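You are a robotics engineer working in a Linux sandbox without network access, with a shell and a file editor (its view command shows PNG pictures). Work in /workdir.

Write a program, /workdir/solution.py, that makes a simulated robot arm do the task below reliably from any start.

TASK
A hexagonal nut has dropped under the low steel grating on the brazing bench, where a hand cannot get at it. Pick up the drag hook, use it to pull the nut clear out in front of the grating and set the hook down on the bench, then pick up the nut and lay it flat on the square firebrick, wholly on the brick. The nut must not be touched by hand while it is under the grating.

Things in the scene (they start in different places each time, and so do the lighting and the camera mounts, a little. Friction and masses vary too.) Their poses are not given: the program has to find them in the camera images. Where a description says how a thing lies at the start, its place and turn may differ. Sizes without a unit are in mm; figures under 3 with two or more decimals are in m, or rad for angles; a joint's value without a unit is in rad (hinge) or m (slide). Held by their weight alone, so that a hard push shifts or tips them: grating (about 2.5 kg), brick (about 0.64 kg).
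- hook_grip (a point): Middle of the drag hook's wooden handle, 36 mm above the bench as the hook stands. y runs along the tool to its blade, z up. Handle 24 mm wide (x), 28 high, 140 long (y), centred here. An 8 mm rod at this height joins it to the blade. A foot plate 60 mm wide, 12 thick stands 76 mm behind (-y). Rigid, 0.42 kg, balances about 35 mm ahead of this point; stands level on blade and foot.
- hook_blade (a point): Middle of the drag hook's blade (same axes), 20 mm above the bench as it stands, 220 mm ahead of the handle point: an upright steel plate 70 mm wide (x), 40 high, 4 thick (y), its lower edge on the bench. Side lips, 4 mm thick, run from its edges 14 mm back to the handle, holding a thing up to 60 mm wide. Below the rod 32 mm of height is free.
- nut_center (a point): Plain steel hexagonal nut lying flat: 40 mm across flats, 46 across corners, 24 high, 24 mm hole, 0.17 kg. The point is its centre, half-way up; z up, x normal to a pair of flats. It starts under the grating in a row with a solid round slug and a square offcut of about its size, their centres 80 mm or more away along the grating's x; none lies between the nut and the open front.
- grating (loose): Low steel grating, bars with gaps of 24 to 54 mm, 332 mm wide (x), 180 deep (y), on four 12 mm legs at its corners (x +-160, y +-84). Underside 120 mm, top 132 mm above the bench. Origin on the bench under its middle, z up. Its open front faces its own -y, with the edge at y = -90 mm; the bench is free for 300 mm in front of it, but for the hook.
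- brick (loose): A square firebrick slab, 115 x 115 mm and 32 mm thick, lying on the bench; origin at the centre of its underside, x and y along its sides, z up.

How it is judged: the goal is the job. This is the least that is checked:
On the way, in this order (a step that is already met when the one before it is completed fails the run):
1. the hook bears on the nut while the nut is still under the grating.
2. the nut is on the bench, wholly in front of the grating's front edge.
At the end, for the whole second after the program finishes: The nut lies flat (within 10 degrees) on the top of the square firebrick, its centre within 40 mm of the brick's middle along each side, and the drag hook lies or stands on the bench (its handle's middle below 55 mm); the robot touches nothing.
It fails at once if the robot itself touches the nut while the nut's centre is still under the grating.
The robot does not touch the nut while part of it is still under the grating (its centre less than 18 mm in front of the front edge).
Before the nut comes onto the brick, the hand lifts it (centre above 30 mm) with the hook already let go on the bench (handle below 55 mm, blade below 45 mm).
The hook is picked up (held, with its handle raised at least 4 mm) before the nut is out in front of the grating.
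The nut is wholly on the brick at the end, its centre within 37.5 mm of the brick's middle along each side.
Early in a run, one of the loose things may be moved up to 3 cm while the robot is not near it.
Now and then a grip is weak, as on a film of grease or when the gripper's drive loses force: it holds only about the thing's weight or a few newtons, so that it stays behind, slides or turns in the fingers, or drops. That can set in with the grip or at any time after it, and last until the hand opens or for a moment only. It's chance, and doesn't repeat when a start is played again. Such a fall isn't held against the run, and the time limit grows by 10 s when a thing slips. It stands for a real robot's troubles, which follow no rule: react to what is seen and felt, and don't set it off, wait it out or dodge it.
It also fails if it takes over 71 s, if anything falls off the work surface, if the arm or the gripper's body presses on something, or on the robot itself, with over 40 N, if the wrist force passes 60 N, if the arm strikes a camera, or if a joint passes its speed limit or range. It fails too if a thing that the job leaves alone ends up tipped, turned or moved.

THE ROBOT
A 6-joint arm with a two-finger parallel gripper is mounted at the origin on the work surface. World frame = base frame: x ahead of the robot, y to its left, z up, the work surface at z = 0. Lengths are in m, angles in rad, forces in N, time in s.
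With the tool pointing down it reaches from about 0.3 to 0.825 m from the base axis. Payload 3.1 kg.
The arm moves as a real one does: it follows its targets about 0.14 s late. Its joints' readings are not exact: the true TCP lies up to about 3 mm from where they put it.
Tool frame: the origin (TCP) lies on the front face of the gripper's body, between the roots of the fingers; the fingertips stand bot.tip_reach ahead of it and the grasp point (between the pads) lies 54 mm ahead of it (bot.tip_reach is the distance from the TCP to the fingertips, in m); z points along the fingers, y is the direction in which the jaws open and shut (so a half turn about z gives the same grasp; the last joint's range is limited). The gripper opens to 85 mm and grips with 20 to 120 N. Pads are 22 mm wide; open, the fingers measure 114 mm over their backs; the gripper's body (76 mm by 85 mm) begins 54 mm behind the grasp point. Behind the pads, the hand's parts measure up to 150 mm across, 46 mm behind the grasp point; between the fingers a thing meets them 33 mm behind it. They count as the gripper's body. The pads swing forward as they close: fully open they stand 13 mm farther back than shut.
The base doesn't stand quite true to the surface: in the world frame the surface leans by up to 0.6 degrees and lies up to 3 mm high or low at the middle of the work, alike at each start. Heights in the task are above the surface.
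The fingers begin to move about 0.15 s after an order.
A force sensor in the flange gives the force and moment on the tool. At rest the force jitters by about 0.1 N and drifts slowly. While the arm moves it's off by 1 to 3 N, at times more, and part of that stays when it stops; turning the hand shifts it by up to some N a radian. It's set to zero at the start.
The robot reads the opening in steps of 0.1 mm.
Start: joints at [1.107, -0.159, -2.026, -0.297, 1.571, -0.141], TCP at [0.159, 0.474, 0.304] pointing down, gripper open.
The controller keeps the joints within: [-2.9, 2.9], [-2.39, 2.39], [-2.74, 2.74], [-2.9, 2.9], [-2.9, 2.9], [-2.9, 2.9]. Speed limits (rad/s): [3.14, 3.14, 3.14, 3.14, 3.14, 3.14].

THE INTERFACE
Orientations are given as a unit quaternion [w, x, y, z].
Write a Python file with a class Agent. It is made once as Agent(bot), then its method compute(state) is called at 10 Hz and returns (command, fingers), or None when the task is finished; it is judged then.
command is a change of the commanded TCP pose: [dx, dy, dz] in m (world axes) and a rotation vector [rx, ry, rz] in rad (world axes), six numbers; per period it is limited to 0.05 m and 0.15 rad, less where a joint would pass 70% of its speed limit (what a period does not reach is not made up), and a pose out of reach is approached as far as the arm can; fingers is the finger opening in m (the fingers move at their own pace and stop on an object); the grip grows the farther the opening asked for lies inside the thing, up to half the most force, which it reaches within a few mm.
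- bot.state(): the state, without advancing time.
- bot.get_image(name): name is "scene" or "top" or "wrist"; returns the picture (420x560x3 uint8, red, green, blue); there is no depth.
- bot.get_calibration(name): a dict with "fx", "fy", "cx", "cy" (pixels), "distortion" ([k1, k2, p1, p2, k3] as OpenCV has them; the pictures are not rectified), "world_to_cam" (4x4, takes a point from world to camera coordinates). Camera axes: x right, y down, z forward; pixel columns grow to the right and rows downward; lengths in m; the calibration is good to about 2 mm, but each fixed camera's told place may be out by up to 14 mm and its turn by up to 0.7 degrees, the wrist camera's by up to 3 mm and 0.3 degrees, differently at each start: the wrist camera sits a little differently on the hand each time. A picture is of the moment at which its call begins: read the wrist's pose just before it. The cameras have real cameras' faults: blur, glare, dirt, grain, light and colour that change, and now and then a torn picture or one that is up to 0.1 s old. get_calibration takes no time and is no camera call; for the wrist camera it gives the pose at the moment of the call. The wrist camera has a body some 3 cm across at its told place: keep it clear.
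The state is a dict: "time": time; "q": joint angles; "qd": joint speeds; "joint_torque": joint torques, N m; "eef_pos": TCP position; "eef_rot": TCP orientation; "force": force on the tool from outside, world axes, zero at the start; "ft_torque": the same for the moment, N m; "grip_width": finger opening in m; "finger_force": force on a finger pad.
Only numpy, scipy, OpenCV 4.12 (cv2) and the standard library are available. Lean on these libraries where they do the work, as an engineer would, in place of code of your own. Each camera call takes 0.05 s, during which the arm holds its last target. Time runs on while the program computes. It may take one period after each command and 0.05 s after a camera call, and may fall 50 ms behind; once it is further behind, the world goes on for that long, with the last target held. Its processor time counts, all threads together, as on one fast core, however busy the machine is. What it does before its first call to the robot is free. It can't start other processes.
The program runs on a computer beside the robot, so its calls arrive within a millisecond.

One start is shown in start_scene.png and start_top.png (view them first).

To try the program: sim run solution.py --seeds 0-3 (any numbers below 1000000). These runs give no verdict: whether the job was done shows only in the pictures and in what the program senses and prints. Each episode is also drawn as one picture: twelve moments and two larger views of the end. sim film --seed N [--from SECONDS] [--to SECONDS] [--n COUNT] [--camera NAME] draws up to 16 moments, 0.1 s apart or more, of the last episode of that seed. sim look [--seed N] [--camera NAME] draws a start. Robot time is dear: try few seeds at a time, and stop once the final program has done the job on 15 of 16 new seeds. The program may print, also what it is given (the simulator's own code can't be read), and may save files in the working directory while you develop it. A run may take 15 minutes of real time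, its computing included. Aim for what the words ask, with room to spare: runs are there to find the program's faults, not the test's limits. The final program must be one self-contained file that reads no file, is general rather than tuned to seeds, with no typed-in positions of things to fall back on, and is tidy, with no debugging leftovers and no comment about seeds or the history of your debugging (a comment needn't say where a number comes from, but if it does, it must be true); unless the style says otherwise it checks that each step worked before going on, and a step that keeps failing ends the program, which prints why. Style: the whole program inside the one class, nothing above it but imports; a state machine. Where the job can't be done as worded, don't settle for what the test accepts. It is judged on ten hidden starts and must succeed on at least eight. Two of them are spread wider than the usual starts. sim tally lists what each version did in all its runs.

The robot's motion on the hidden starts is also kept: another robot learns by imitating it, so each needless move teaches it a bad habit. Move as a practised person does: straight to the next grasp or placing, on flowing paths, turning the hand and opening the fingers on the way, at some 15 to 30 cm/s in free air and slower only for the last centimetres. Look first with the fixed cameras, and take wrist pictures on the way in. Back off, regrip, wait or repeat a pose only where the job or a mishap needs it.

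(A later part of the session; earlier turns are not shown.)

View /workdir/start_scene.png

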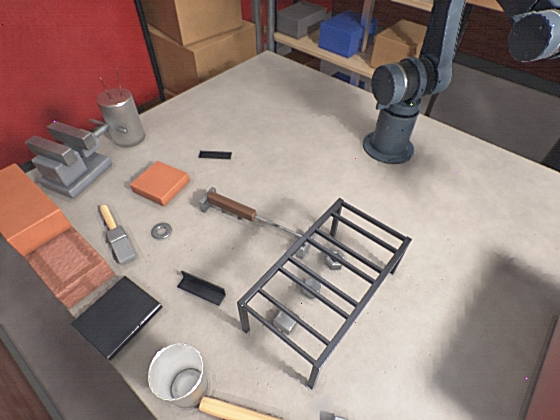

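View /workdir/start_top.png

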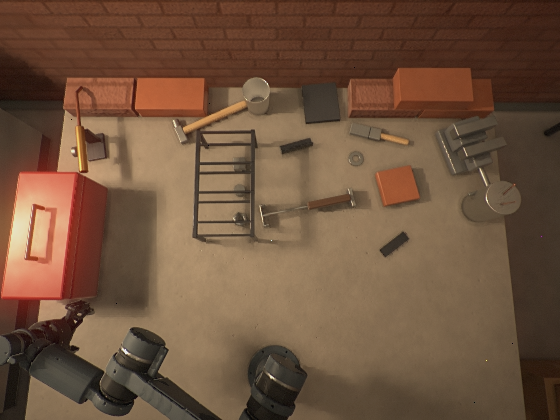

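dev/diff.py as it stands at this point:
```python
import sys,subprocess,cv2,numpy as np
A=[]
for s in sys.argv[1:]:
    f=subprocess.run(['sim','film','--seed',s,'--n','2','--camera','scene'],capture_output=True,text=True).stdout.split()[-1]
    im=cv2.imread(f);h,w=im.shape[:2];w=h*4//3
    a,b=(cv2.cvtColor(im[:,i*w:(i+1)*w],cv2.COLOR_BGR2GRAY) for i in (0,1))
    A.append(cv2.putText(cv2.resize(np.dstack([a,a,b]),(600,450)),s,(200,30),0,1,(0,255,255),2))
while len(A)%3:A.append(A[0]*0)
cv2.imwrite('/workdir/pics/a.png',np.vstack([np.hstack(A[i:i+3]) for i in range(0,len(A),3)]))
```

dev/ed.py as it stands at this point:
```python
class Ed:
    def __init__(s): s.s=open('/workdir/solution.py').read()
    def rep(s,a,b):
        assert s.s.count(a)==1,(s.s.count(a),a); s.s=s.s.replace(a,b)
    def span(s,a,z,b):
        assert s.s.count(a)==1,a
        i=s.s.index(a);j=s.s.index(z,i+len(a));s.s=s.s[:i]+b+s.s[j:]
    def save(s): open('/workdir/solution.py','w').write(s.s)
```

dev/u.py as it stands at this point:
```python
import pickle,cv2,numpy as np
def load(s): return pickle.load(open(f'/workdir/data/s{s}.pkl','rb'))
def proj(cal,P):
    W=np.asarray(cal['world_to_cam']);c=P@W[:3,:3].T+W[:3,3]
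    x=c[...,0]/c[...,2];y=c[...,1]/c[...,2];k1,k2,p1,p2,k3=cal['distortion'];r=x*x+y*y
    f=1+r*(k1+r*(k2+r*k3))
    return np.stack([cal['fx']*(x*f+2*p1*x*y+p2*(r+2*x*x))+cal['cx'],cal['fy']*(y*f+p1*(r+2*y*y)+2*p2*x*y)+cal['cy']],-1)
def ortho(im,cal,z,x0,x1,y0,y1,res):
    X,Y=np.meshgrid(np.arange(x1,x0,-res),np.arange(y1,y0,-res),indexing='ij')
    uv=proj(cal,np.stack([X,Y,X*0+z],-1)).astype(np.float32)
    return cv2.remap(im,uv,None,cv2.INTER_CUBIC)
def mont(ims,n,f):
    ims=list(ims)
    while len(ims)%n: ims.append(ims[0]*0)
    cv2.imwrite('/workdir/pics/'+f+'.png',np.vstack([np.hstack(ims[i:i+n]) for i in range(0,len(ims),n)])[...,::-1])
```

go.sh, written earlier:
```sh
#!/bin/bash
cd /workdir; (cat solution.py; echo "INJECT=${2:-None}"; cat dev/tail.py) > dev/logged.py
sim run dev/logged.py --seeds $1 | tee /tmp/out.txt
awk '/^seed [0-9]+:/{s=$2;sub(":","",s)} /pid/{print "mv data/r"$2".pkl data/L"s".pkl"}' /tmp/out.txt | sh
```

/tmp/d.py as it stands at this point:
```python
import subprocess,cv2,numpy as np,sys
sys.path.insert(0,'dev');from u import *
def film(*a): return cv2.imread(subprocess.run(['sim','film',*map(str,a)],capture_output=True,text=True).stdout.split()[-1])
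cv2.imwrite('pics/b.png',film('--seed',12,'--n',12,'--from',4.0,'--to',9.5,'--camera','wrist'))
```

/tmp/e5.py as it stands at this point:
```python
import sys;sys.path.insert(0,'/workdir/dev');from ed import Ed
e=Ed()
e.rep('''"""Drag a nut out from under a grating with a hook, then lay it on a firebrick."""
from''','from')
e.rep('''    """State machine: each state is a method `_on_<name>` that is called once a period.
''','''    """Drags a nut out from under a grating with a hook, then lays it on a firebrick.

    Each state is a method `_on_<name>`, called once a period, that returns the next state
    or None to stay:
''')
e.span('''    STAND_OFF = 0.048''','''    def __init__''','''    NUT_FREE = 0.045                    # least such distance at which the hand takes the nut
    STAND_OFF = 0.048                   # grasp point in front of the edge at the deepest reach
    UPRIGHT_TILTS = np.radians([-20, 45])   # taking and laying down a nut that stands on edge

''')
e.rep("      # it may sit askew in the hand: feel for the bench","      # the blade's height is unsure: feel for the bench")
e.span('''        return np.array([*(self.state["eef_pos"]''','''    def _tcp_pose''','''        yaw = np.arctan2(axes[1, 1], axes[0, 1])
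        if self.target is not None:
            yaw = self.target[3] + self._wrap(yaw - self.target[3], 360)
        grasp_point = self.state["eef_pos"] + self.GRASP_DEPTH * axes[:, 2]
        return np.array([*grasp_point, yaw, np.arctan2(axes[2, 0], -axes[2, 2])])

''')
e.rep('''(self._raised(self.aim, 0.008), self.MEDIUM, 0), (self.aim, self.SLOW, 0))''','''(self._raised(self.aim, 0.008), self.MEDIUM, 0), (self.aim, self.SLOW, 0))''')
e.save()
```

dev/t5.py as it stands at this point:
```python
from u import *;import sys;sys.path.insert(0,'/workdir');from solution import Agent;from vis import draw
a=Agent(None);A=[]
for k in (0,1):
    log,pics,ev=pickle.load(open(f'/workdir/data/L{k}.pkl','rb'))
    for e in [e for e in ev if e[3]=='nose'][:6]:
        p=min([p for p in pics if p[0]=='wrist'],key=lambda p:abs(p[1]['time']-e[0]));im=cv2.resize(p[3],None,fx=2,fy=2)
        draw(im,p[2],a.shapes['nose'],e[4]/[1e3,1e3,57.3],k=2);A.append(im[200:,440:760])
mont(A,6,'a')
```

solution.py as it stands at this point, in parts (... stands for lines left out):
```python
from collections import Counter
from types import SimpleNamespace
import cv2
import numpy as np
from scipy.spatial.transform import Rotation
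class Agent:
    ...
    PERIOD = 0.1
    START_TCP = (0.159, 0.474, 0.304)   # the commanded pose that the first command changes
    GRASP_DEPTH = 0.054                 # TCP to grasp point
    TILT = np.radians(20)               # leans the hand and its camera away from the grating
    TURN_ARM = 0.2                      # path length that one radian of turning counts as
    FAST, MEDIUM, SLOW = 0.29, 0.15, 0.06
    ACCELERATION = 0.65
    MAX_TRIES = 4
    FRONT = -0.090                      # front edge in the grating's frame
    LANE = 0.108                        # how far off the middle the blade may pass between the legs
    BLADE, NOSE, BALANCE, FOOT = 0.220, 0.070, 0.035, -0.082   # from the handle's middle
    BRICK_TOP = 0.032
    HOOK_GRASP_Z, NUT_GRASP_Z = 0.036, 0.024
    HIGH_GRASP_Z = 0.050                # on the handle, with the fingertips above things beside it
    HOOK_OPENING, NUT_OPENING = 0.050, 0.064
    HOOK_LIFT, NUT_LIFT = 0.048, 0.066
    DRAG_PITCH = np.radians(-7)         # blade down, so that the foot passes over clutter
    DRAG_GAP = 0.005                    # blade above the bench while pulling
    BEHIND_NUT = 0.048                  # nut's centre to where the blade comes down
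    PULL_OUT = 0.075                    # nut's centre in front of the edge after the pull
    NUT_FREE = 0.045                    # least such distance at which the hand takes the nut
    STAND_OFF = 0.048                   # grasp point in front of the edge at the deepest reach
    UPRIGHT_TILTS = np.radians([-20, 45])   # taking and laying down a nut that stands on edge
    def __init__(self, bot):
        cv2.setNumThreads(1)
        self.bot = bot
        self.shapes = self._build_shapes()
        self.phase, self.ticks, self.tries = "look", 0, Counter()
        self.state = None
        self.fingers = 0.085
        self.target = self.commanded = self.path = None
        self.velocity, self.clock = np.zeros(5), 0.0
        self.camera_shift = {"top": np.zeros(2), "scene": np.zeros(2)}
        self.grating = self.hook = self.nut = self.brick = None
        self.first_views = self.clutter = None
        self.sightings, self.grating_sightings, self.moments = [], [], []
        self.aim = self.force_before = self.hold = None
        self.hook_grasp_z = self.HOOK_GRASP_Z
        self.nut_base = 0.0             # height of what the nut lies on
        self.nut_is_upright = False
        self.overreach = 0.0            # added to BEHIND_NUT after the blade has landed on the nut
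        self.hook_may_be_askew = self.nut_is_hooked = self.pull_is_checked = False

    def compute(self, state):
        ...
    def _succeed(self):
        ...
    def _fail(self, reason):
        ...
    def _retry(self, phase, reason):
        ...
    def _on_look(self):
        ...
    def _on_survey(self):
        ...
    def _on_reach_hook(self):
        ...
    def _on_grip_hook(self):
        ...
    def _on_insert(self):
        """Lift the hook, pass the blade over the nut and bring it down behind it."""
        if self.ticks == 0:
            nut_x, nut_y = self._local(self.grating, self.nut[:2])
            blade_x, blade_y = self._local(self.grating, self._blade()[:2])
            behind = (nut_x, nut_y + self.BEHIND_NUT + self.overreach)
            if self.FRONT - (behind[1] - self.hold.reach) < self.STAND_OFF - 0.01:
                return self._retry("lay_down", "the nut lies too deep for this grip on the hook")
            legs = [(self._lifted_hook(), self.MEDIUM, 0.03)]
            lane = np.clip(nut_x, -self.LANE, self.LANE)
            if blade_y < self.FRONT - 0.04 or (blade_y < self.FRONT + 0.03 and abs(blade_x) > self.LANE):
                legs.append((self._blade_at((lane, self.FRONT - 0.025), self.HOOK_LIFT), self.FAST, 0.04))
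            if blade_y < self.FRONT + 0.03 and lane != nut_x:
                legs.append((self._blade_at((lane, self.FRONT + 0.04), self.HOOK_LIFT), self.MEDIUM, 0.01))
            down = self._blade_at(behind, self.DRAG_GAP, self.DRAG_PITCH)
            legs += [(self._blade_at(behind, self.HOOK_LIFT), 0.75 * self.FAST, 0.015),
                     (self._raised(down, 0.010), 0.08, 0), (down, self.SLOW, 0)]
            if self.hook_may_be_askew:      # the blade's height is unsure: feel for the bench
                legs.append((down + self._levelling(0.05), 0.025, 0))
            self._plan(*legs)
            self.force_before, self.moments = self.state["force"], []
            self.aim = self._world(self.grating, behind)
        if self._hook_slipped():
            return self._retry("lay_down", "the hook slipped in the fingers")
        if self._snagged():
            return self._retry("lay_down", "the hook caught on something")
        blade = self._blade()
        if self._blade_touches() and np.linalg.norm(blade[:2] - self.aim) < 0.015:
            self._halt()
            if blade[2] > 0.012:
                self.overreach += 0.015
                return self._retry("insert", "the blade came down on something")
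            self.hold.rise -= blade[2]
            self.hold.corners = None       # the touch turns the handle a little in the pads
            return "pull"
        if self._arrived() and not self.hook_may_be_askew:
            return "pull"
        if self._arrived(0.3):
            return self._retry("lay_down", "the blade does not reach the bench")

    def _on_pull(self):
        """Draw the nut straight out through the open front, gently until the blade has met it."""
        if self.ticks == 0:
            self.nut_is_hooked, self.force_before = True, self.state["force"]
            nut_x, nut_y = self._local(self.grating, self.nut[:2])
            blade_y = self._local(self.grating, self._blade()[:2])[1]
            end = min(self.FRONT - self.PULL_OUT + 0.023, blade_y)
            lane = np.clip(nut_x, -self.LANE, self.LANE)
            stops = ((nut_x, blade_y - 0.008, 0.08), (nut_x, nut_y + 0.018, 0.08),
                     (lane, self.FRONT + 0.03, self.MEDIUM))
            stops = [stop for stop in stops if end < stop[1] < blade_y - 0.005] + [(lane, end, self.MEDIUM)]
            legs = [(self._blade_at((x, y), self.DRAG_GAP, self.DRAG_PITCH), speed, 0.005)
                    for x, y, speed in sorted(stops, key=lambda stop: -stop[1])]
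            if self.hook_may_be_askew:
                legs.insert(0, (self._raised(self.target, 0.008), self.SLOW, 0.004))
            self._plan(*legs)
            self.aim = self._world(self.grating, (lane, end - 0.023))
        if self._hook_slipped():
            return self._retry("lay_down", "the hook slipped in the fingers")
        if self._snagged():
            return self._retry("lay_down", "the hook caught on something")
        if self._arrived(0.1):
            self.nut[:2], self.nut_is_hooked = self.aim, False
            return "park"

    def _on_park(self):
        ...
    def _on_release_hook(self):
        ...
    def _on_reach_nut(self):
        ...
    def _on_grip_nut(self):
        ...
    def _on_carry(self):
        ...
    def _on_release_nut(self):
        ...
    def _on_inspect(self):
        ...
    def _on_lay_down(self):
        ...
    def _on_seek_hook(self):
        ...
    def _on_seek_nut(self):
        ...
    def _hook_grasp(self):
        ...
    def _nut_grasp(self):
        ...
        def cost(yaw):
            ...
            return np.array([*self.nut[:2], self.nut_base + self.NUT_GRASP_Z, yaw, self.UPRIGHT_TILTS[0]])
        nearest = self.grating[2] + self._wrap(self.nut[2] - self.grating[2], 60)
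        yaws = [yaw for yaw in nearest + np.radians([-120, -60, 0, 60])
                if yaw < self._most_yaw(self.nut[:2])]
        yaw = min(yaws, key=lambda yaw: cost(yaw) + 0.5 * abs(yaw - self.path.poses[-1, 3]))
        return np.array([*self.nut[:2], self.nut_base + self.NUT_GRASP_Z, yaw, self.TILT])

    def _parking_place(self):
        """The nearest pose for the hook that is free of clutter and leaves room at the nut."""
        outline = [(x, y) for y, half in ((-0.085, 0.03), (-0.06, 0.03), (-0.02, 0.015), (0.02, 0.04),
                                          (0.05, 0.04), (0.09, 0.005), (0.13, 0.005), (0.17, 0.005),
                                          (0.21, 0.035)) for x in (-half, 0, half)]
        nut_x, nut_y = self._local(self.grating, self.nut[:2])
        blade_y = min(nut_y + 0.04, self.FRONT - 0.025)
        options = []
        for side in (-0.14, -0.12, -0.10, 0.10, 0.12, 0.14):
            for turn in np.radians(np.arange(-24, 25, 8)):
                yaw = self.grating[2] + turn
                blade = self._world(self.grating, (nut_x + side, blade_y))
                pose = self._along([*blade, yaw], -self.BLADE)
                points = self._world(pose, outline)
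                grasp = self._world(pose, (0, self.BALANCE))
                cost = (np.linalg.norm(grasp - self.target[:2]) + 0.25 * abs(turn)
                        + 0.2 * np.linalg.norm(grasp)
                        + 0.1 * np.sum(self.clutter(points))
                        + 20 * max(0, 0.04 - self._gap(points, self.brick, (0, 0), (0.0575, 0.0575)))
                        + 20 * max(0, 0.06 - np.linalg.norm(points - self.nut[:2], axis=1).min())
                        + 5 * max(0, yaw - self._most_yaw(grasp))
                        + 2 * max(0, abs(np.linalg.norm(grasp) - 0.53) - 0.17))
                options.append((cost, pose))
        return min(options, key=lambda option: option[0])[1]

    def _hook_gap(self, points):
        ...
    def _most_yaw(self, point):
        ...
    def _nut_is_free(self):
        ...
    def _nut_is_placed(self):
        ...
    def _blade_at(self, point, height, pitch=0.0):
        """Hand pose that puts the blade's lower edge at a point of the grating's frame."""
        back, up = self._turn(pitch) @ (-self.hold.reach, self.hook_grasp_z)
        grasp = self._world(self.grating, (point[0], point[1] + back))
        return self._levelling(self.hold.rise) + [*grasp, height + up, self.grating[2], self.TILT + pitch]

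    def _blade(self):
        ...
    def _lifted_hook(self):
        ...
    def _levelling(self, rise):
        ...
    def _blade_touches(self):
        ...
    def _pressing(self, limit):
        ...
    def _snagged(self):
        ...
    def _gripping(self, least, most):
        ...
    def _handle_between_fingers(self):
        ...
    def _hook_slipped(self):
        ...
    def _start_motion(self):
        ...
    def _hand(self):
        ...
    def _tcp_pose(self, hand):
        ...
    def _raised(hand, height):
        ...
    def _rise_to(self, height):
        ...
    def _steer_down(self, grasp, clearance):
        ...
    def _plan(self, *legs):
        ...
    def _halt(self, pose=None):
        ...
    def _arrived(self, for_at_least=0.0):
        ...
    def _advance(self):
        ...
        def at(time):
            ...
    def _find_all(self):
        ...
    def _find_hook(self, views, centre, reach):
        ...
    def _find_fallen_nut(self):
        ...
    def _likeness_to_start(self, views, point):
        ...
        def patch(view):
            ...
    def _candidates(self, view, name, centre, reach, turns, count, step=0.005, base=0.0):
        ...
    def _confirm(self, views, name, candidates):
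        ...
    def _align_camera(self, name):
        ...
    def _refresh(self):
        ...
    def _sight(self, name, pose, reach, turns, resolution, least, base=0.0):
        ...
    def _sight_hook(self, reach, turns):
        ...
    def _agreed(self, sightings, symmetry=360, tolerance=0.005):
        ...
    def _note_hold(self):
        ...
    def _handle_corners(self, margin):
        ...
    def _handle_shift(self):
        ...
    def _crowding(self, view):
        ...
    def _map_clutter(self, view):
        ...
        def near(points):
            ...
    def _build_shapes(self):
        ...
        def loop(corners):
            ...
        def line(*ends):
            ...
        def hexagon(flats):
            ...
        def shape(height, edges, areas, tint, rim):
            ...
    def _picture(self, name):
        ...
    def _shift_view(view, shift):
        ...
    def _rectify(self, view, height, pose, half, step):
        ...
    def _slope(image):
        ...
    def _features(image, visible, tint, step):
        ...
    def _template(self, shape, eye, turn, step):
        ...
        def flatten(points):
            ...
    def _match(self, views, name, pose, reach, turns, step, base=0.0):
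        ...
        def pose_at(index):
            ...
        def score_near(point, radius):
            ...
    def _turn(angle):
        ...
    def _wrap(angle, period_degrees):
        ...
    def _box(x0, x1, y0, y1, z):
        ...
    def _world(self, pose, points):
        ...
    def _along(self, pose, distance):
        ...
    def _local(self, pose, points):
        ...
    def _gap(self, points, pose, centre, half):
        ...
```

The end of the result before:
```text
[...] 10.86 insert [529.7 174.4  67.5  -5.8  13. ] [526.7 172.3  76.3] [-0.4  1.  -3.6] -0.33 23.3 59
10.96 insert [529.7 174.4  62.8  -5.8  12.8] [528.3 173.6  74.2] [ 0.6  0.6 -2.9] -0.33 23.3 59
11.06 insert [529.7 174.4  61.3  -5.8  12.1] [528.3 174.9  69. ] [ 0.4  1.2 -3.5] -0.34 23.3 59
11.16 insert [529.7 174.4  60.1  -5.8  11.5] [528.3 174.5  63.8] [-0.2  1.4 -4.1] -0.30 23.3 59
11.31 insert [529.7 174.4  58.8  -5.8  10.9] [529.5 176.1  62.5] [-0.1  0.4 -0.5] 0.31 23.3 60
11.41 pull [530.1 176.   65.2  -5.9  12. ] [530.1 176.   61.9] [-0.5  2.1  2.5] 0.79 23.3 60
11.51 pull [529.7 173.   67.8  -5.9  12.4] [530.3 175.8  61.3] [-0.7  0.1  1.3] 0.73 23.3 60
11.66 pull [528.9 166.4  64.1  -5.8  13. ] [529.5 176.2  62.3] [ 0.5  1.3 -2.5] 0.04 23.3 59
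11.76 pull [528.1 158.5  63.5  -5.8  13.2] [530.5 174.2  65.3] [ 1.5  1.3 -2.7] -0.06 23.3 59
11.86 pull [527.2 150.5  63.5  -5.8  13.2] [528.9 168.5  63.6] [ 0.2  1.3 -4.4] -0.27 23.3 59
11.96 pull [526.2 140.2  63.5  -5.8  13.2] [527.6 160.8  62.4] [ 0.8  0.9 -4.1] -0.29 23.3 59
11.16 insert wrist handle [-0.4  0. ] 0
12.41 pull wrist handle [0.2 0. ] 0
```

```bash
cd /workdir; sim run solution.py --seeds 200-207 | grep -vE 'drawn|printed'; sim tally | tail -1
```

```text
seed 200: ran (21.92 s, 0.37 s of it while the program computed)
  peaks (forces smoothed over 0.04 s; joint_speed as a share of its limit): {'wrist_N': 5.75, 'joint_speed': 0.49}
    13.8 s: the nut slipped out of the fingers; trying again.
    Done at 20.6 s: the nut lies flat, 2 mm from the brick's middle.
seed 201: ran (18.54 s, 0.29 s of it while the program computed)
  peaks (forces smoothed over 0.04 s; joint_speed as a share of its limit): {'wrist_N': 5.71, 'joint_speed': 0.32}
    Done at 17.2 s: the nut lies flat, 3 mm from the brick's middle.
seed 202: ran (19.23 s, 0.38 s of it while the program computed)
  peaks (forces smoothed over 0.04 s; joint_speed as a share of its limit): {'wrist_N': 5.83, 'joint_speed': 0.41}
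    Done at 17.9 s: the nut lies flat, 7 mm from the brick's middle.
seed 203: ran (19.92 s, 0.37 s of it while the program computed)
  peaks (forces smoothed over 0.04 s; joint_speed as a share of its limit): {'wrist_N': 5.52, 'joint_speed': 0.35}
    Done at 18.6 s: the nut lies flat, 8 mm from the brick's middle.
seed 204: ran (18.62 s, 0.27 s of it while the program computed)
  peaks (forces smoothed over 0.04 s; joint_speed as a share of its limit): {'wrist_N': 5.82, 'joint_speed': 0.52}
    Done at 17.3 s: the nut lies flat, 14 mm from the brick's middle.
seed 205: ran (17.82 s, 0.33 s of it while the program computed)
  peaks (forces smoothed over 0.04 s; joint_speed as a share of its limit): {'wrist_N': 6.97, 'joint_speed': 0.51}
    Done at 16.5 s: the nut lies flat, 3 mm from the brick's middle.
seed 206: ran (18.18 s, 0.48 s of it while the program computed)
  peaks (forces smoothed over 0.04 s; joint_speed as a share of its limit): {'wrist_N': 5.14, 'joint_speed': 0.51}
    Done at 16.8 s: the nut lies flat, 19 mm from the brick's middle.
seed 207: ran (18.33 s, 0.28 s of it while the program computed)
  peaks (forces smoothed over 0.04 s; joint_speed as a share of its limit): {'wrist_N': 6.79, 'joint_speed': 0.39}
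    Done at 17.0 s: the nut lies flat, 7 mm from the brick's middle.
8 run
version 18, solution.py as it stands: 8 runs, on seeds 200-207; peak wrist force 7 N, highest fall 2 mm, largest shift of a thing to be left alone 6 mm
```

```bash
cd /workdir; python3 dev/diff.py $(seq 200 207)
```

View /workdir/pics/a.png

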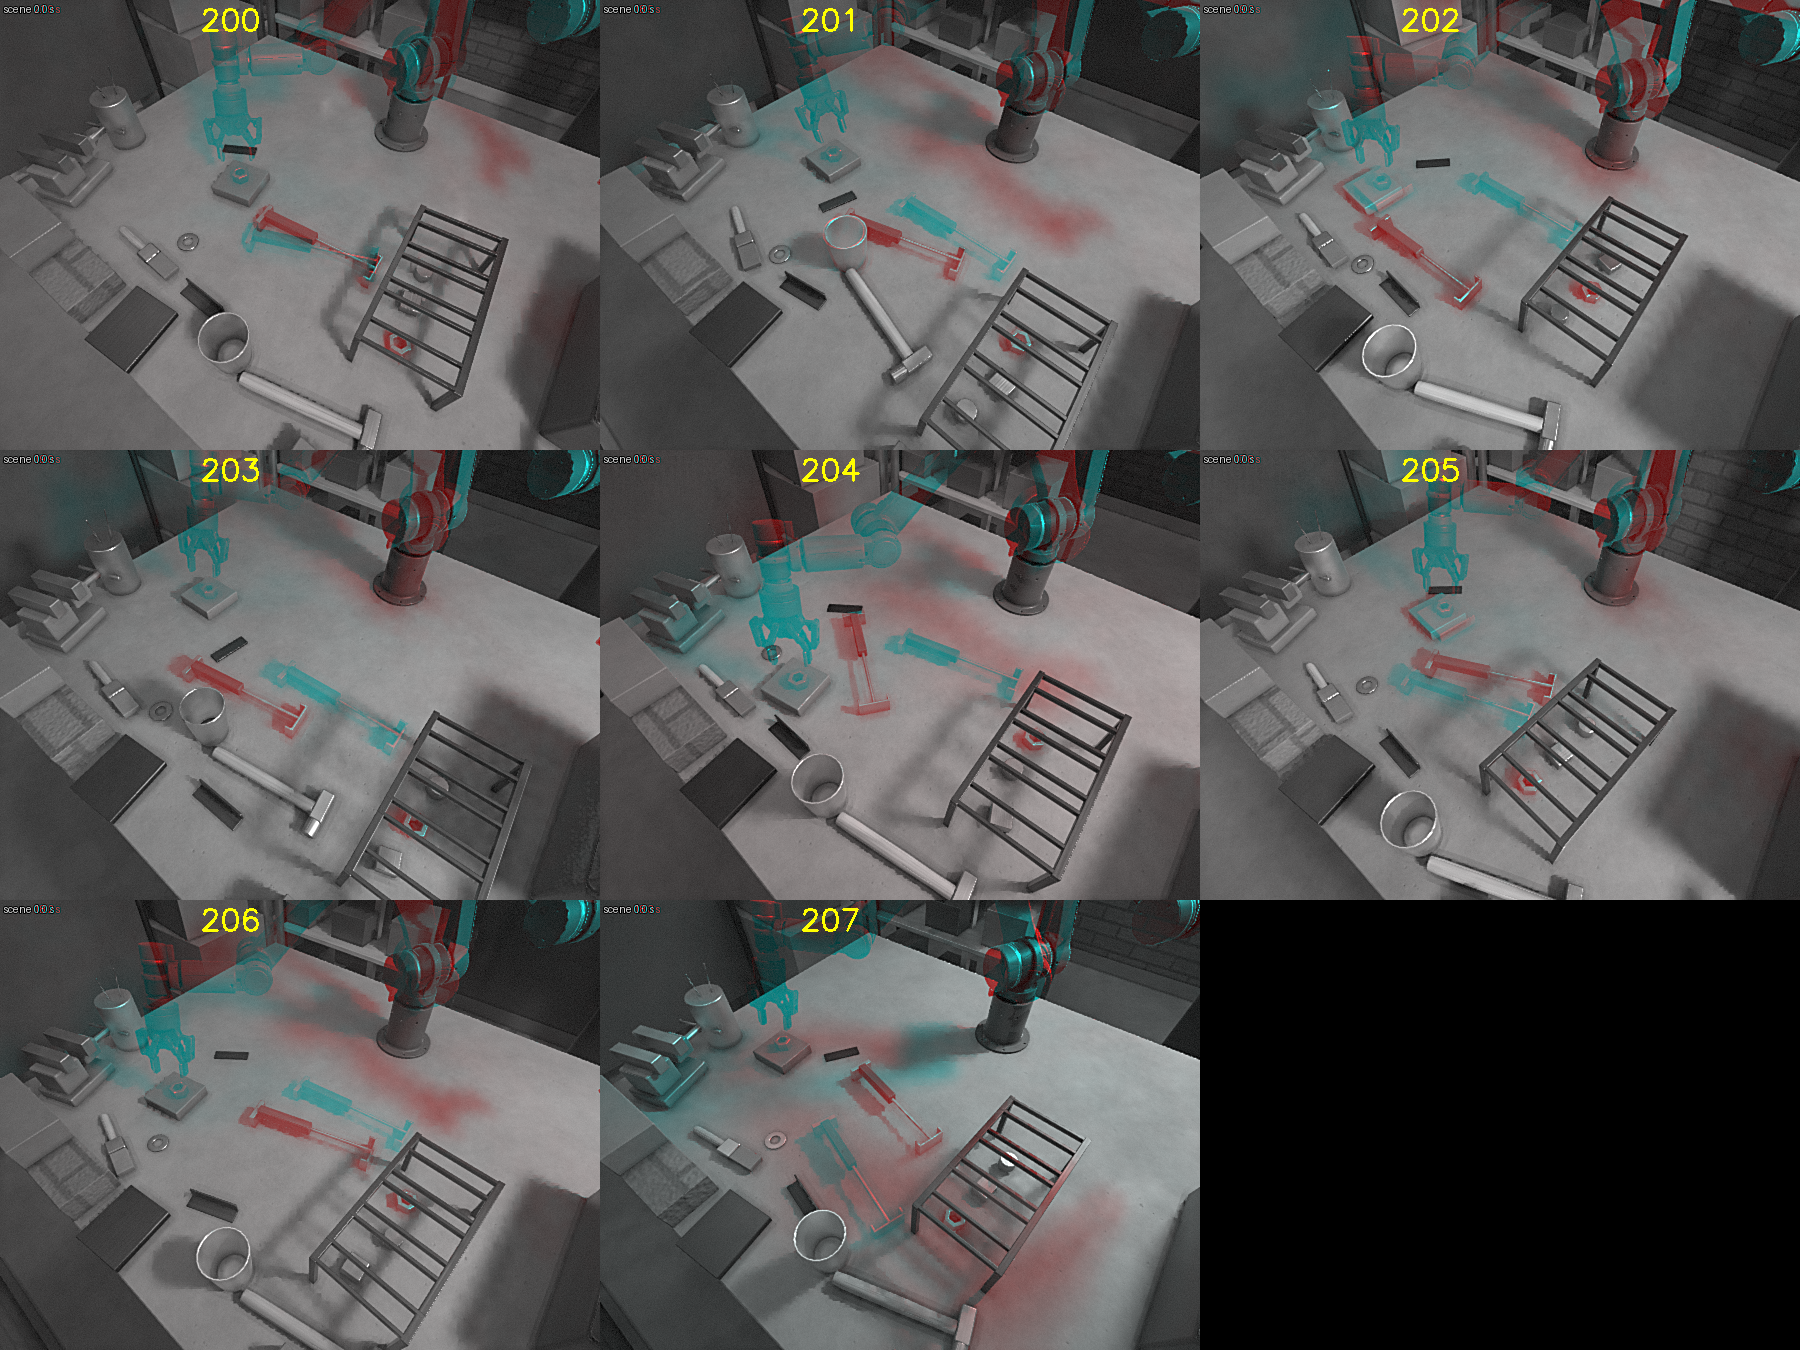

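```bash
cd /workdir; cat > /tmp/f.py <<'E'
import subprocess,cv2,numpy as np
def film(*a): return cv2.imread(subprocess.run(['sim','film',*map(str,a)],capture_output=True,text=True).stdout.split()[-1])
T=[]
for t in (0,3.8,4.6,5.4,6.2,7,8,8.6,9.2,9.8,10.4,11.2):
    im=film('--seed',201,'--n',2,'--from',0,'--to',max(t,.1),'--camera','scene');h=im.shape[0];w=h*4//3
    a,b=im[:,:w],im[:,w:2*w].copy()
    b=cv2.resize(b,(600,450));a=cv2.resize(a,(600,450));b[...,2]=(b[...,2]*.4+a[...,2]*.6)
    T.append(cv2.putText(cv2.resize(b[140:340,180:420],(480,400)),str(t),(5,30),0,1,(0,255,255),2))
cv2.imwrite('pics/a.png',np.vstack([np.hstack(T[i:i+4]) for i in (0,4,8)]))
cv2.imwrite('pics/b.png',film('--seed',201,'--n',12,'--from',3,'--to',11,'--camera','top'))
E
python3 /tmp/f.py
```

View /workdir/pics/a.png

View /workdir/pics/b.png

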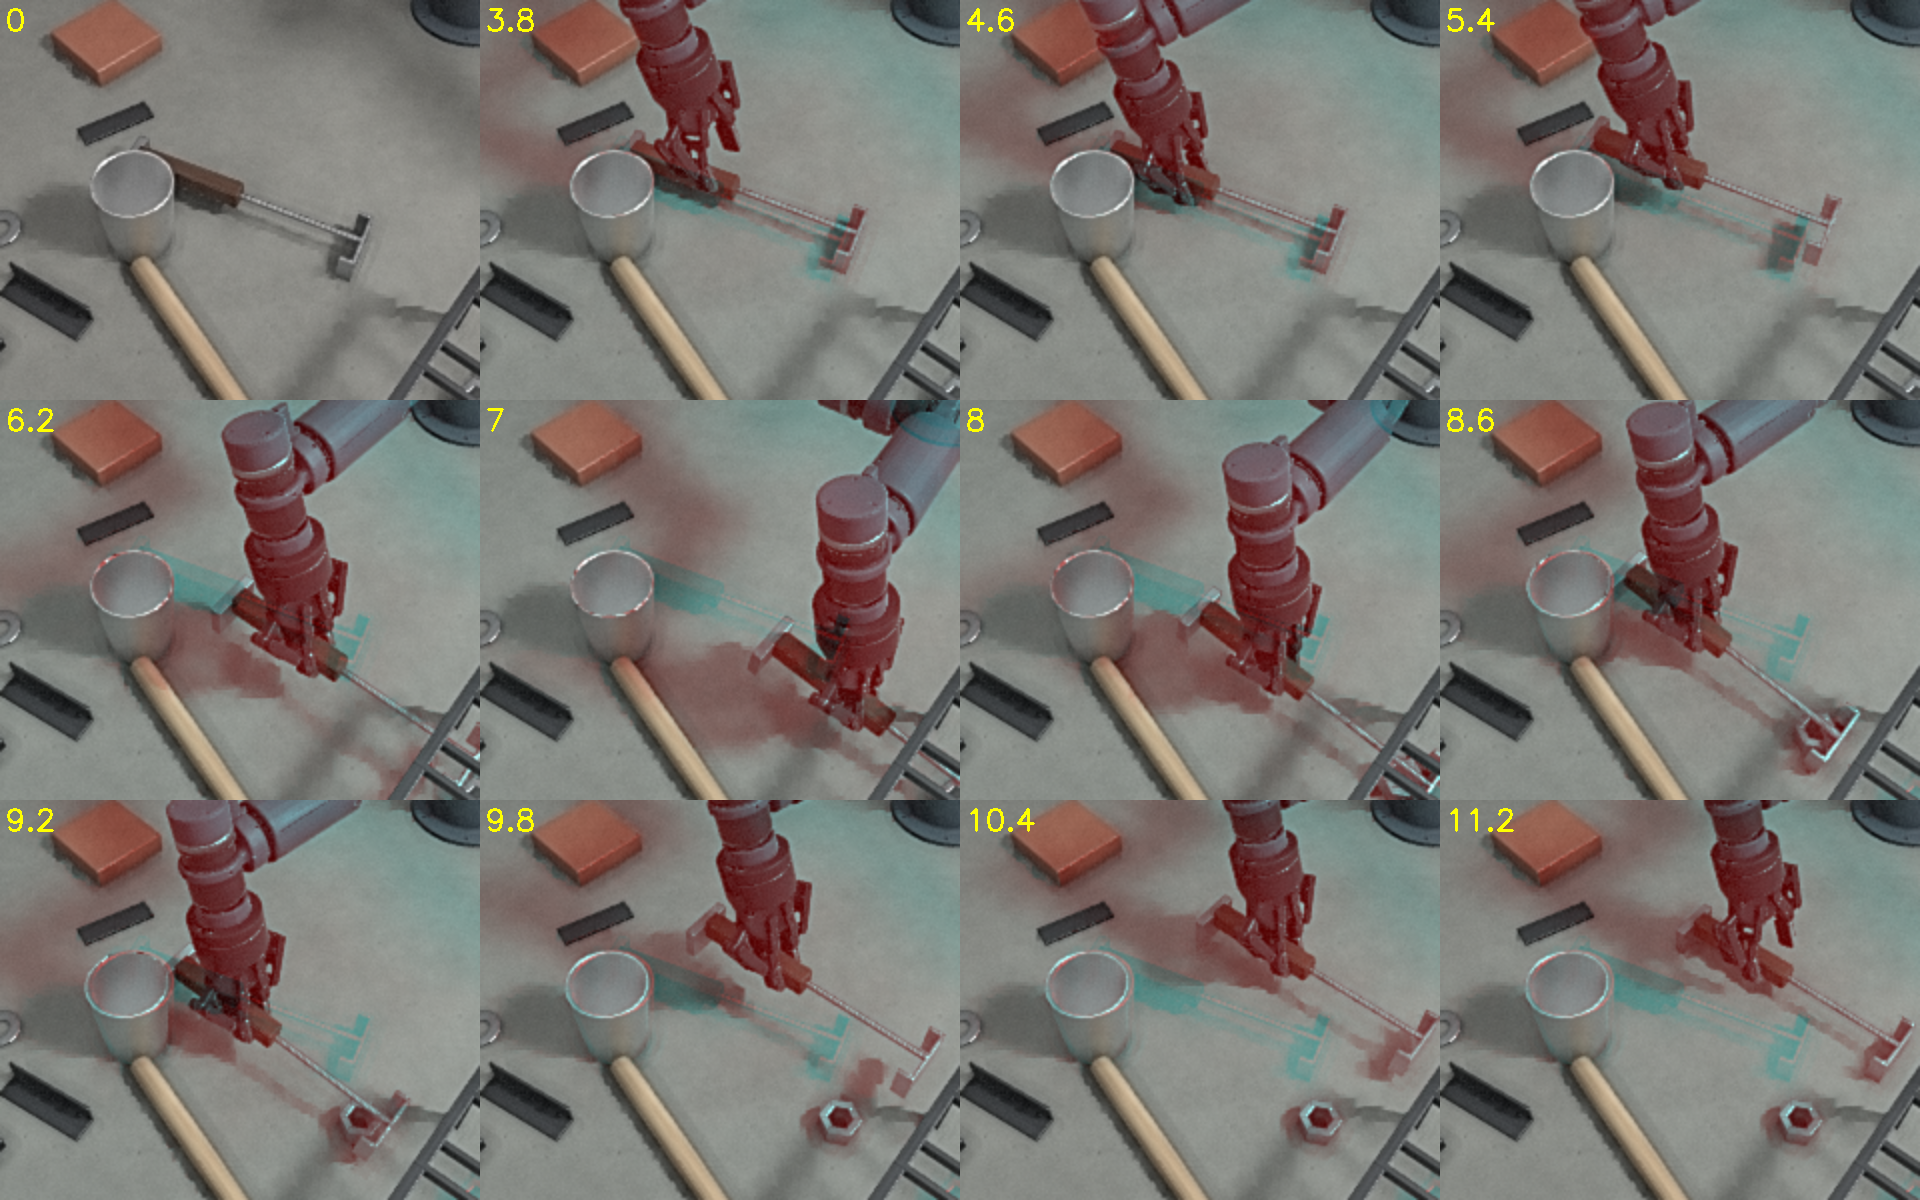

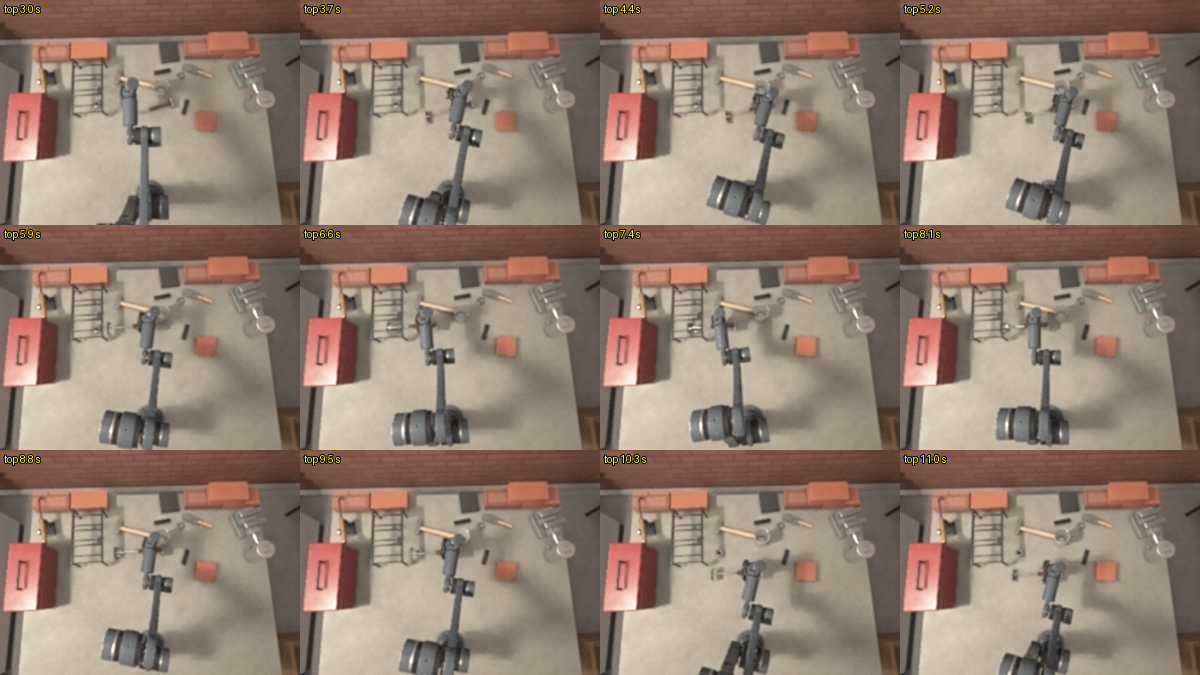

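```bash
cd /workdir; cat > /tmp/e8.py <<'E'
import sys;sys.path.insert(0,'/workdir/dev');from ed import Ed
e=Ed()
e.rep('''        self.overreach = 0.0 ''','''        self.slant = 0.0                # the hook's turn from the pull's line, outside the grating
        self.overreach = 0.0 ''')
e.rep('''            lane = np.clip(nut_x, -self.LANE, self.LANE)
            if blade_y < self.FRONT - 0.04''','''            lane = np.clip(nut_x, -self.LANE, self.LANE)
            self.slant = self._clearest_slant(lane)
            if blade_y < self.FRONT - 0.04''')
e.rep('''            if blade_y < self.FRONT + 0.03 and lane != nut_x:''','''            if blade_y < self.FRONT + 0.03 and (lane != nut_x or self.slant):''')
e.rep('''self.FRONT + 0.04), self.HOOK_LIFT), self.MEDIUM, 0.01))''','''self.FRONT + 0.04), self.HOOK_LIFT), self.FAST, 0.015))''')
e.rep('''        grasp = self._world(self.grating, (point[0], point[1] + back))
        return self._levelling(self.hold.rise) + [*grasp, height + up, self.grating[2], self.TILT + pitch]
''','''        yaw = self.grating[2] + self.slant * np.clip((self.FRONT + 0.03 - point[1]) / 0.055, 0, 1)
        grasp = self._along([*self._world(self.grating, point), yaw], back)[:2]
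        return self._levelling(self.hold.rise) + [*grasp, height + up, yaw, self.TILT + pitch]
''')
e.rep('''    def _parking_place(self):''','''    def _clearest_slant(self, lane):
        """The slant that keeps the hook's foot away from clutter, going in and at the end of the pull."""
        foot = [(x, self.FOOT) for x in (-0.045, -0.03, 0, 0.03, 0.045)]
        start = self._along(self._hand()[[0, 1, 3]], self.hold.reach - self.BLADE)

        def cost(slant):
            entry, end = (self._along([*self._world(self.grating, (lane, y)), self.grating[2] + slant], -self.BLADE)
                          for y in (self.FRONT - 0.025, self.FRONT - self.PULL_OUT + 0.023))
            going_in = [self.clutter(self._world(pose, foot)) for pose in np.linspace(start, entry, 5)[2:]]
            beyond_limit = max(0, end[2] - self._most_yaw(end[:2]))
            return np.mean(going_in) + np.mean(self.clutter(self._world(end, foot))) + 0.8 * abs(slant) + 9 * beyond_limit

        return min(np.radians([0, -5, 5, -10, 10, -15, 15]), key=cost)

    def _parking_place(self):''')
e.rep("0.25 * abs(turn)","0.25 * abs(turn - self.slant)")
e.rep('''            return np.mean(going_in) + np.mean(self.clutter(self._world(end, foot))) + 0.8 * abs(slant) + 9 * beyond_limit
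''','''            return (np.mean(going_in) + np.mean(self.clutter(self._world(end, foot)))
                    + 0.8 * abs(slant) + 10 * beyond_limit)
''')
e.rep('''            entry, end = (self._along([*self._world(self.grating, (lane, y)), self.grating[2] + slant], -self.BLADE)
''','''            yaw = self.grating[2] + slant
            entry, end = (self._along([*self._world(self.grating, (lane, y)), yaw], -self.BLADE)
''')
e.save()
E
python3 /tmp/e8.py; dev/go.sh 201 | grep -v drawn; sim tally | tail -2
cat > dev/t8.py <<'E'
import sys;sys.path.insert(0,'/workdir')
from u import *;from solution import Agent;from types import SimpleNamespace
A=[]
for k in list(range(15))+[201]:
    if k<100: d=load(k)
    else:
        log,pics,ev=pickle.load(open(f'/workdir/data/L{k}.pkl','rb'));d={'st':log[0][0]}
        for p in pics[:2]: d[p[0]]=[p[3]];d[p[0]+'_cal']=p[2]
    class B0:
        def get_image(s,n): return d[n][0]
        def get_calibration(s,n): return d[n+'_cal']
    a=Agent(B0());a.state=d['st'];a._find_all();g=a._hook_grasp();a._hand=lambda:g;a.hold=SimpleNamespace(reach=.185)
    nx=a._local(a.grating,a.nut[:2])[0];sl=a._clearest_slant(nx)
    p=a._along([*a._world(a.grating,(nx,-.142)),a.grating[2]+sl],-.22)
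    v=a.first_views[0];f=a._along(a.grating,-.3);im,_=a._rectify(v,.01,f,(175,160),.002)
    X,Y=np.meshgrid(np.arange(-175,176),np.arange(-160,161));c=a.clutter(a._world(f,np.c_[X.ravel(),Y.ravel()]*.002)).reshape(X.shape)
    im[...,2]=np.clip(im[...,2]+c*120,0,255)
    for e in a.shapes['hook'].edges: q=(a._local(f,a._world(p,e[:,:2]))/.002+(175,160)).astype(int);cv2.line(im,tuple(q[0]),tuple(q[1]),(0,255,0))
    A.append(cv2.putText(im[::-1].copy(),'%d %.0f'%(k,sl*57.3),(5,20),0,.6,(255,255,0),2))
mont(A,4,'a')
E
python3 dev/t8.py
```

View /workdir/pics/a.png

```text
seed 201: ran (18.99 s, 0.39 s of it while the program computed)
  peaks (forces smoothed over 0.04 s; joint_speed as a share of its limit): {'wrist_N': 5.45, 'joint_speed': 0.4}
  printed:
    survey@0.0 reach_hook@3.0 grip_hook@4.5 insert@4.9 pull@7.3 park@9.2 release_hook@10.9 reach_nut@11.2 grip_nut@13.2 carry@13.6 release_nut@16.6 inspect@16.9 Done at 17.6 s: the nut lies flat, 5 mm from the brick's middle.
    done@17.6 
    pid 31479 G [635. 340.   1.] nut on brick [5. 2.]
1 run
version 19, dev/logged.py: 1 runs, on seeds 201; peak wrist force 6 N, highest fall 1 mm, largest shift of a thing to be left alone 0 mm
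The program as it stands hasn't run.
```

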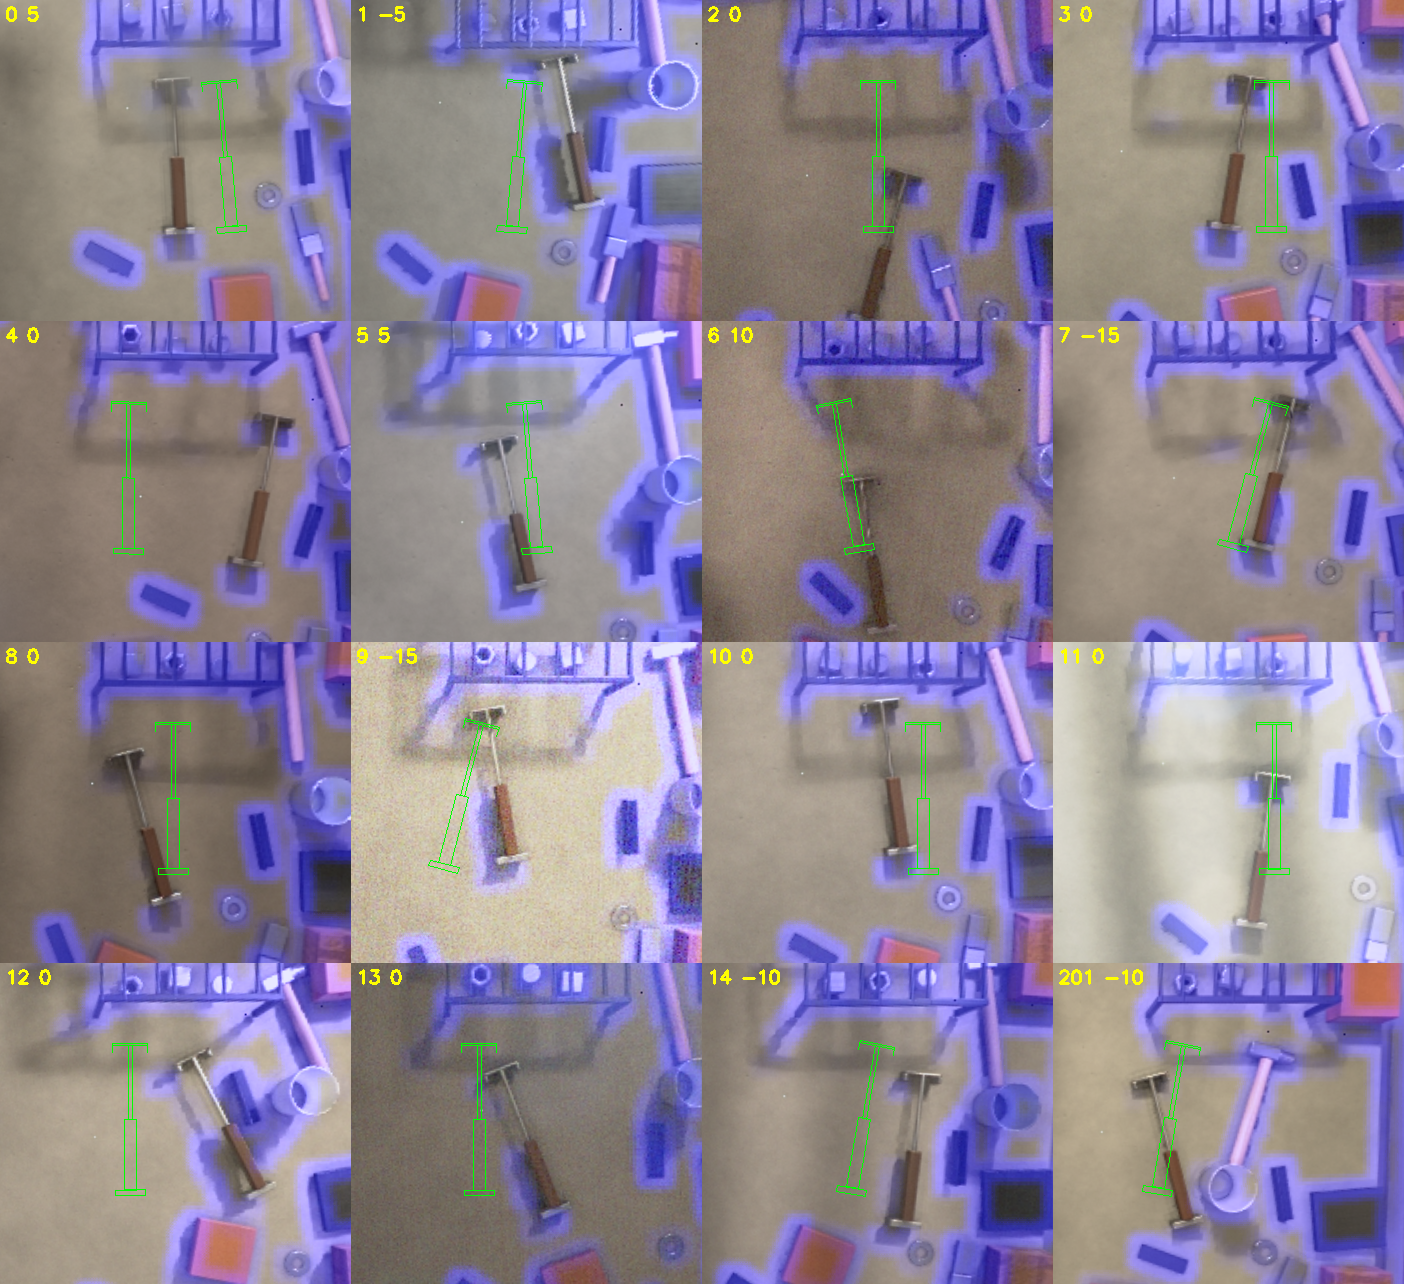

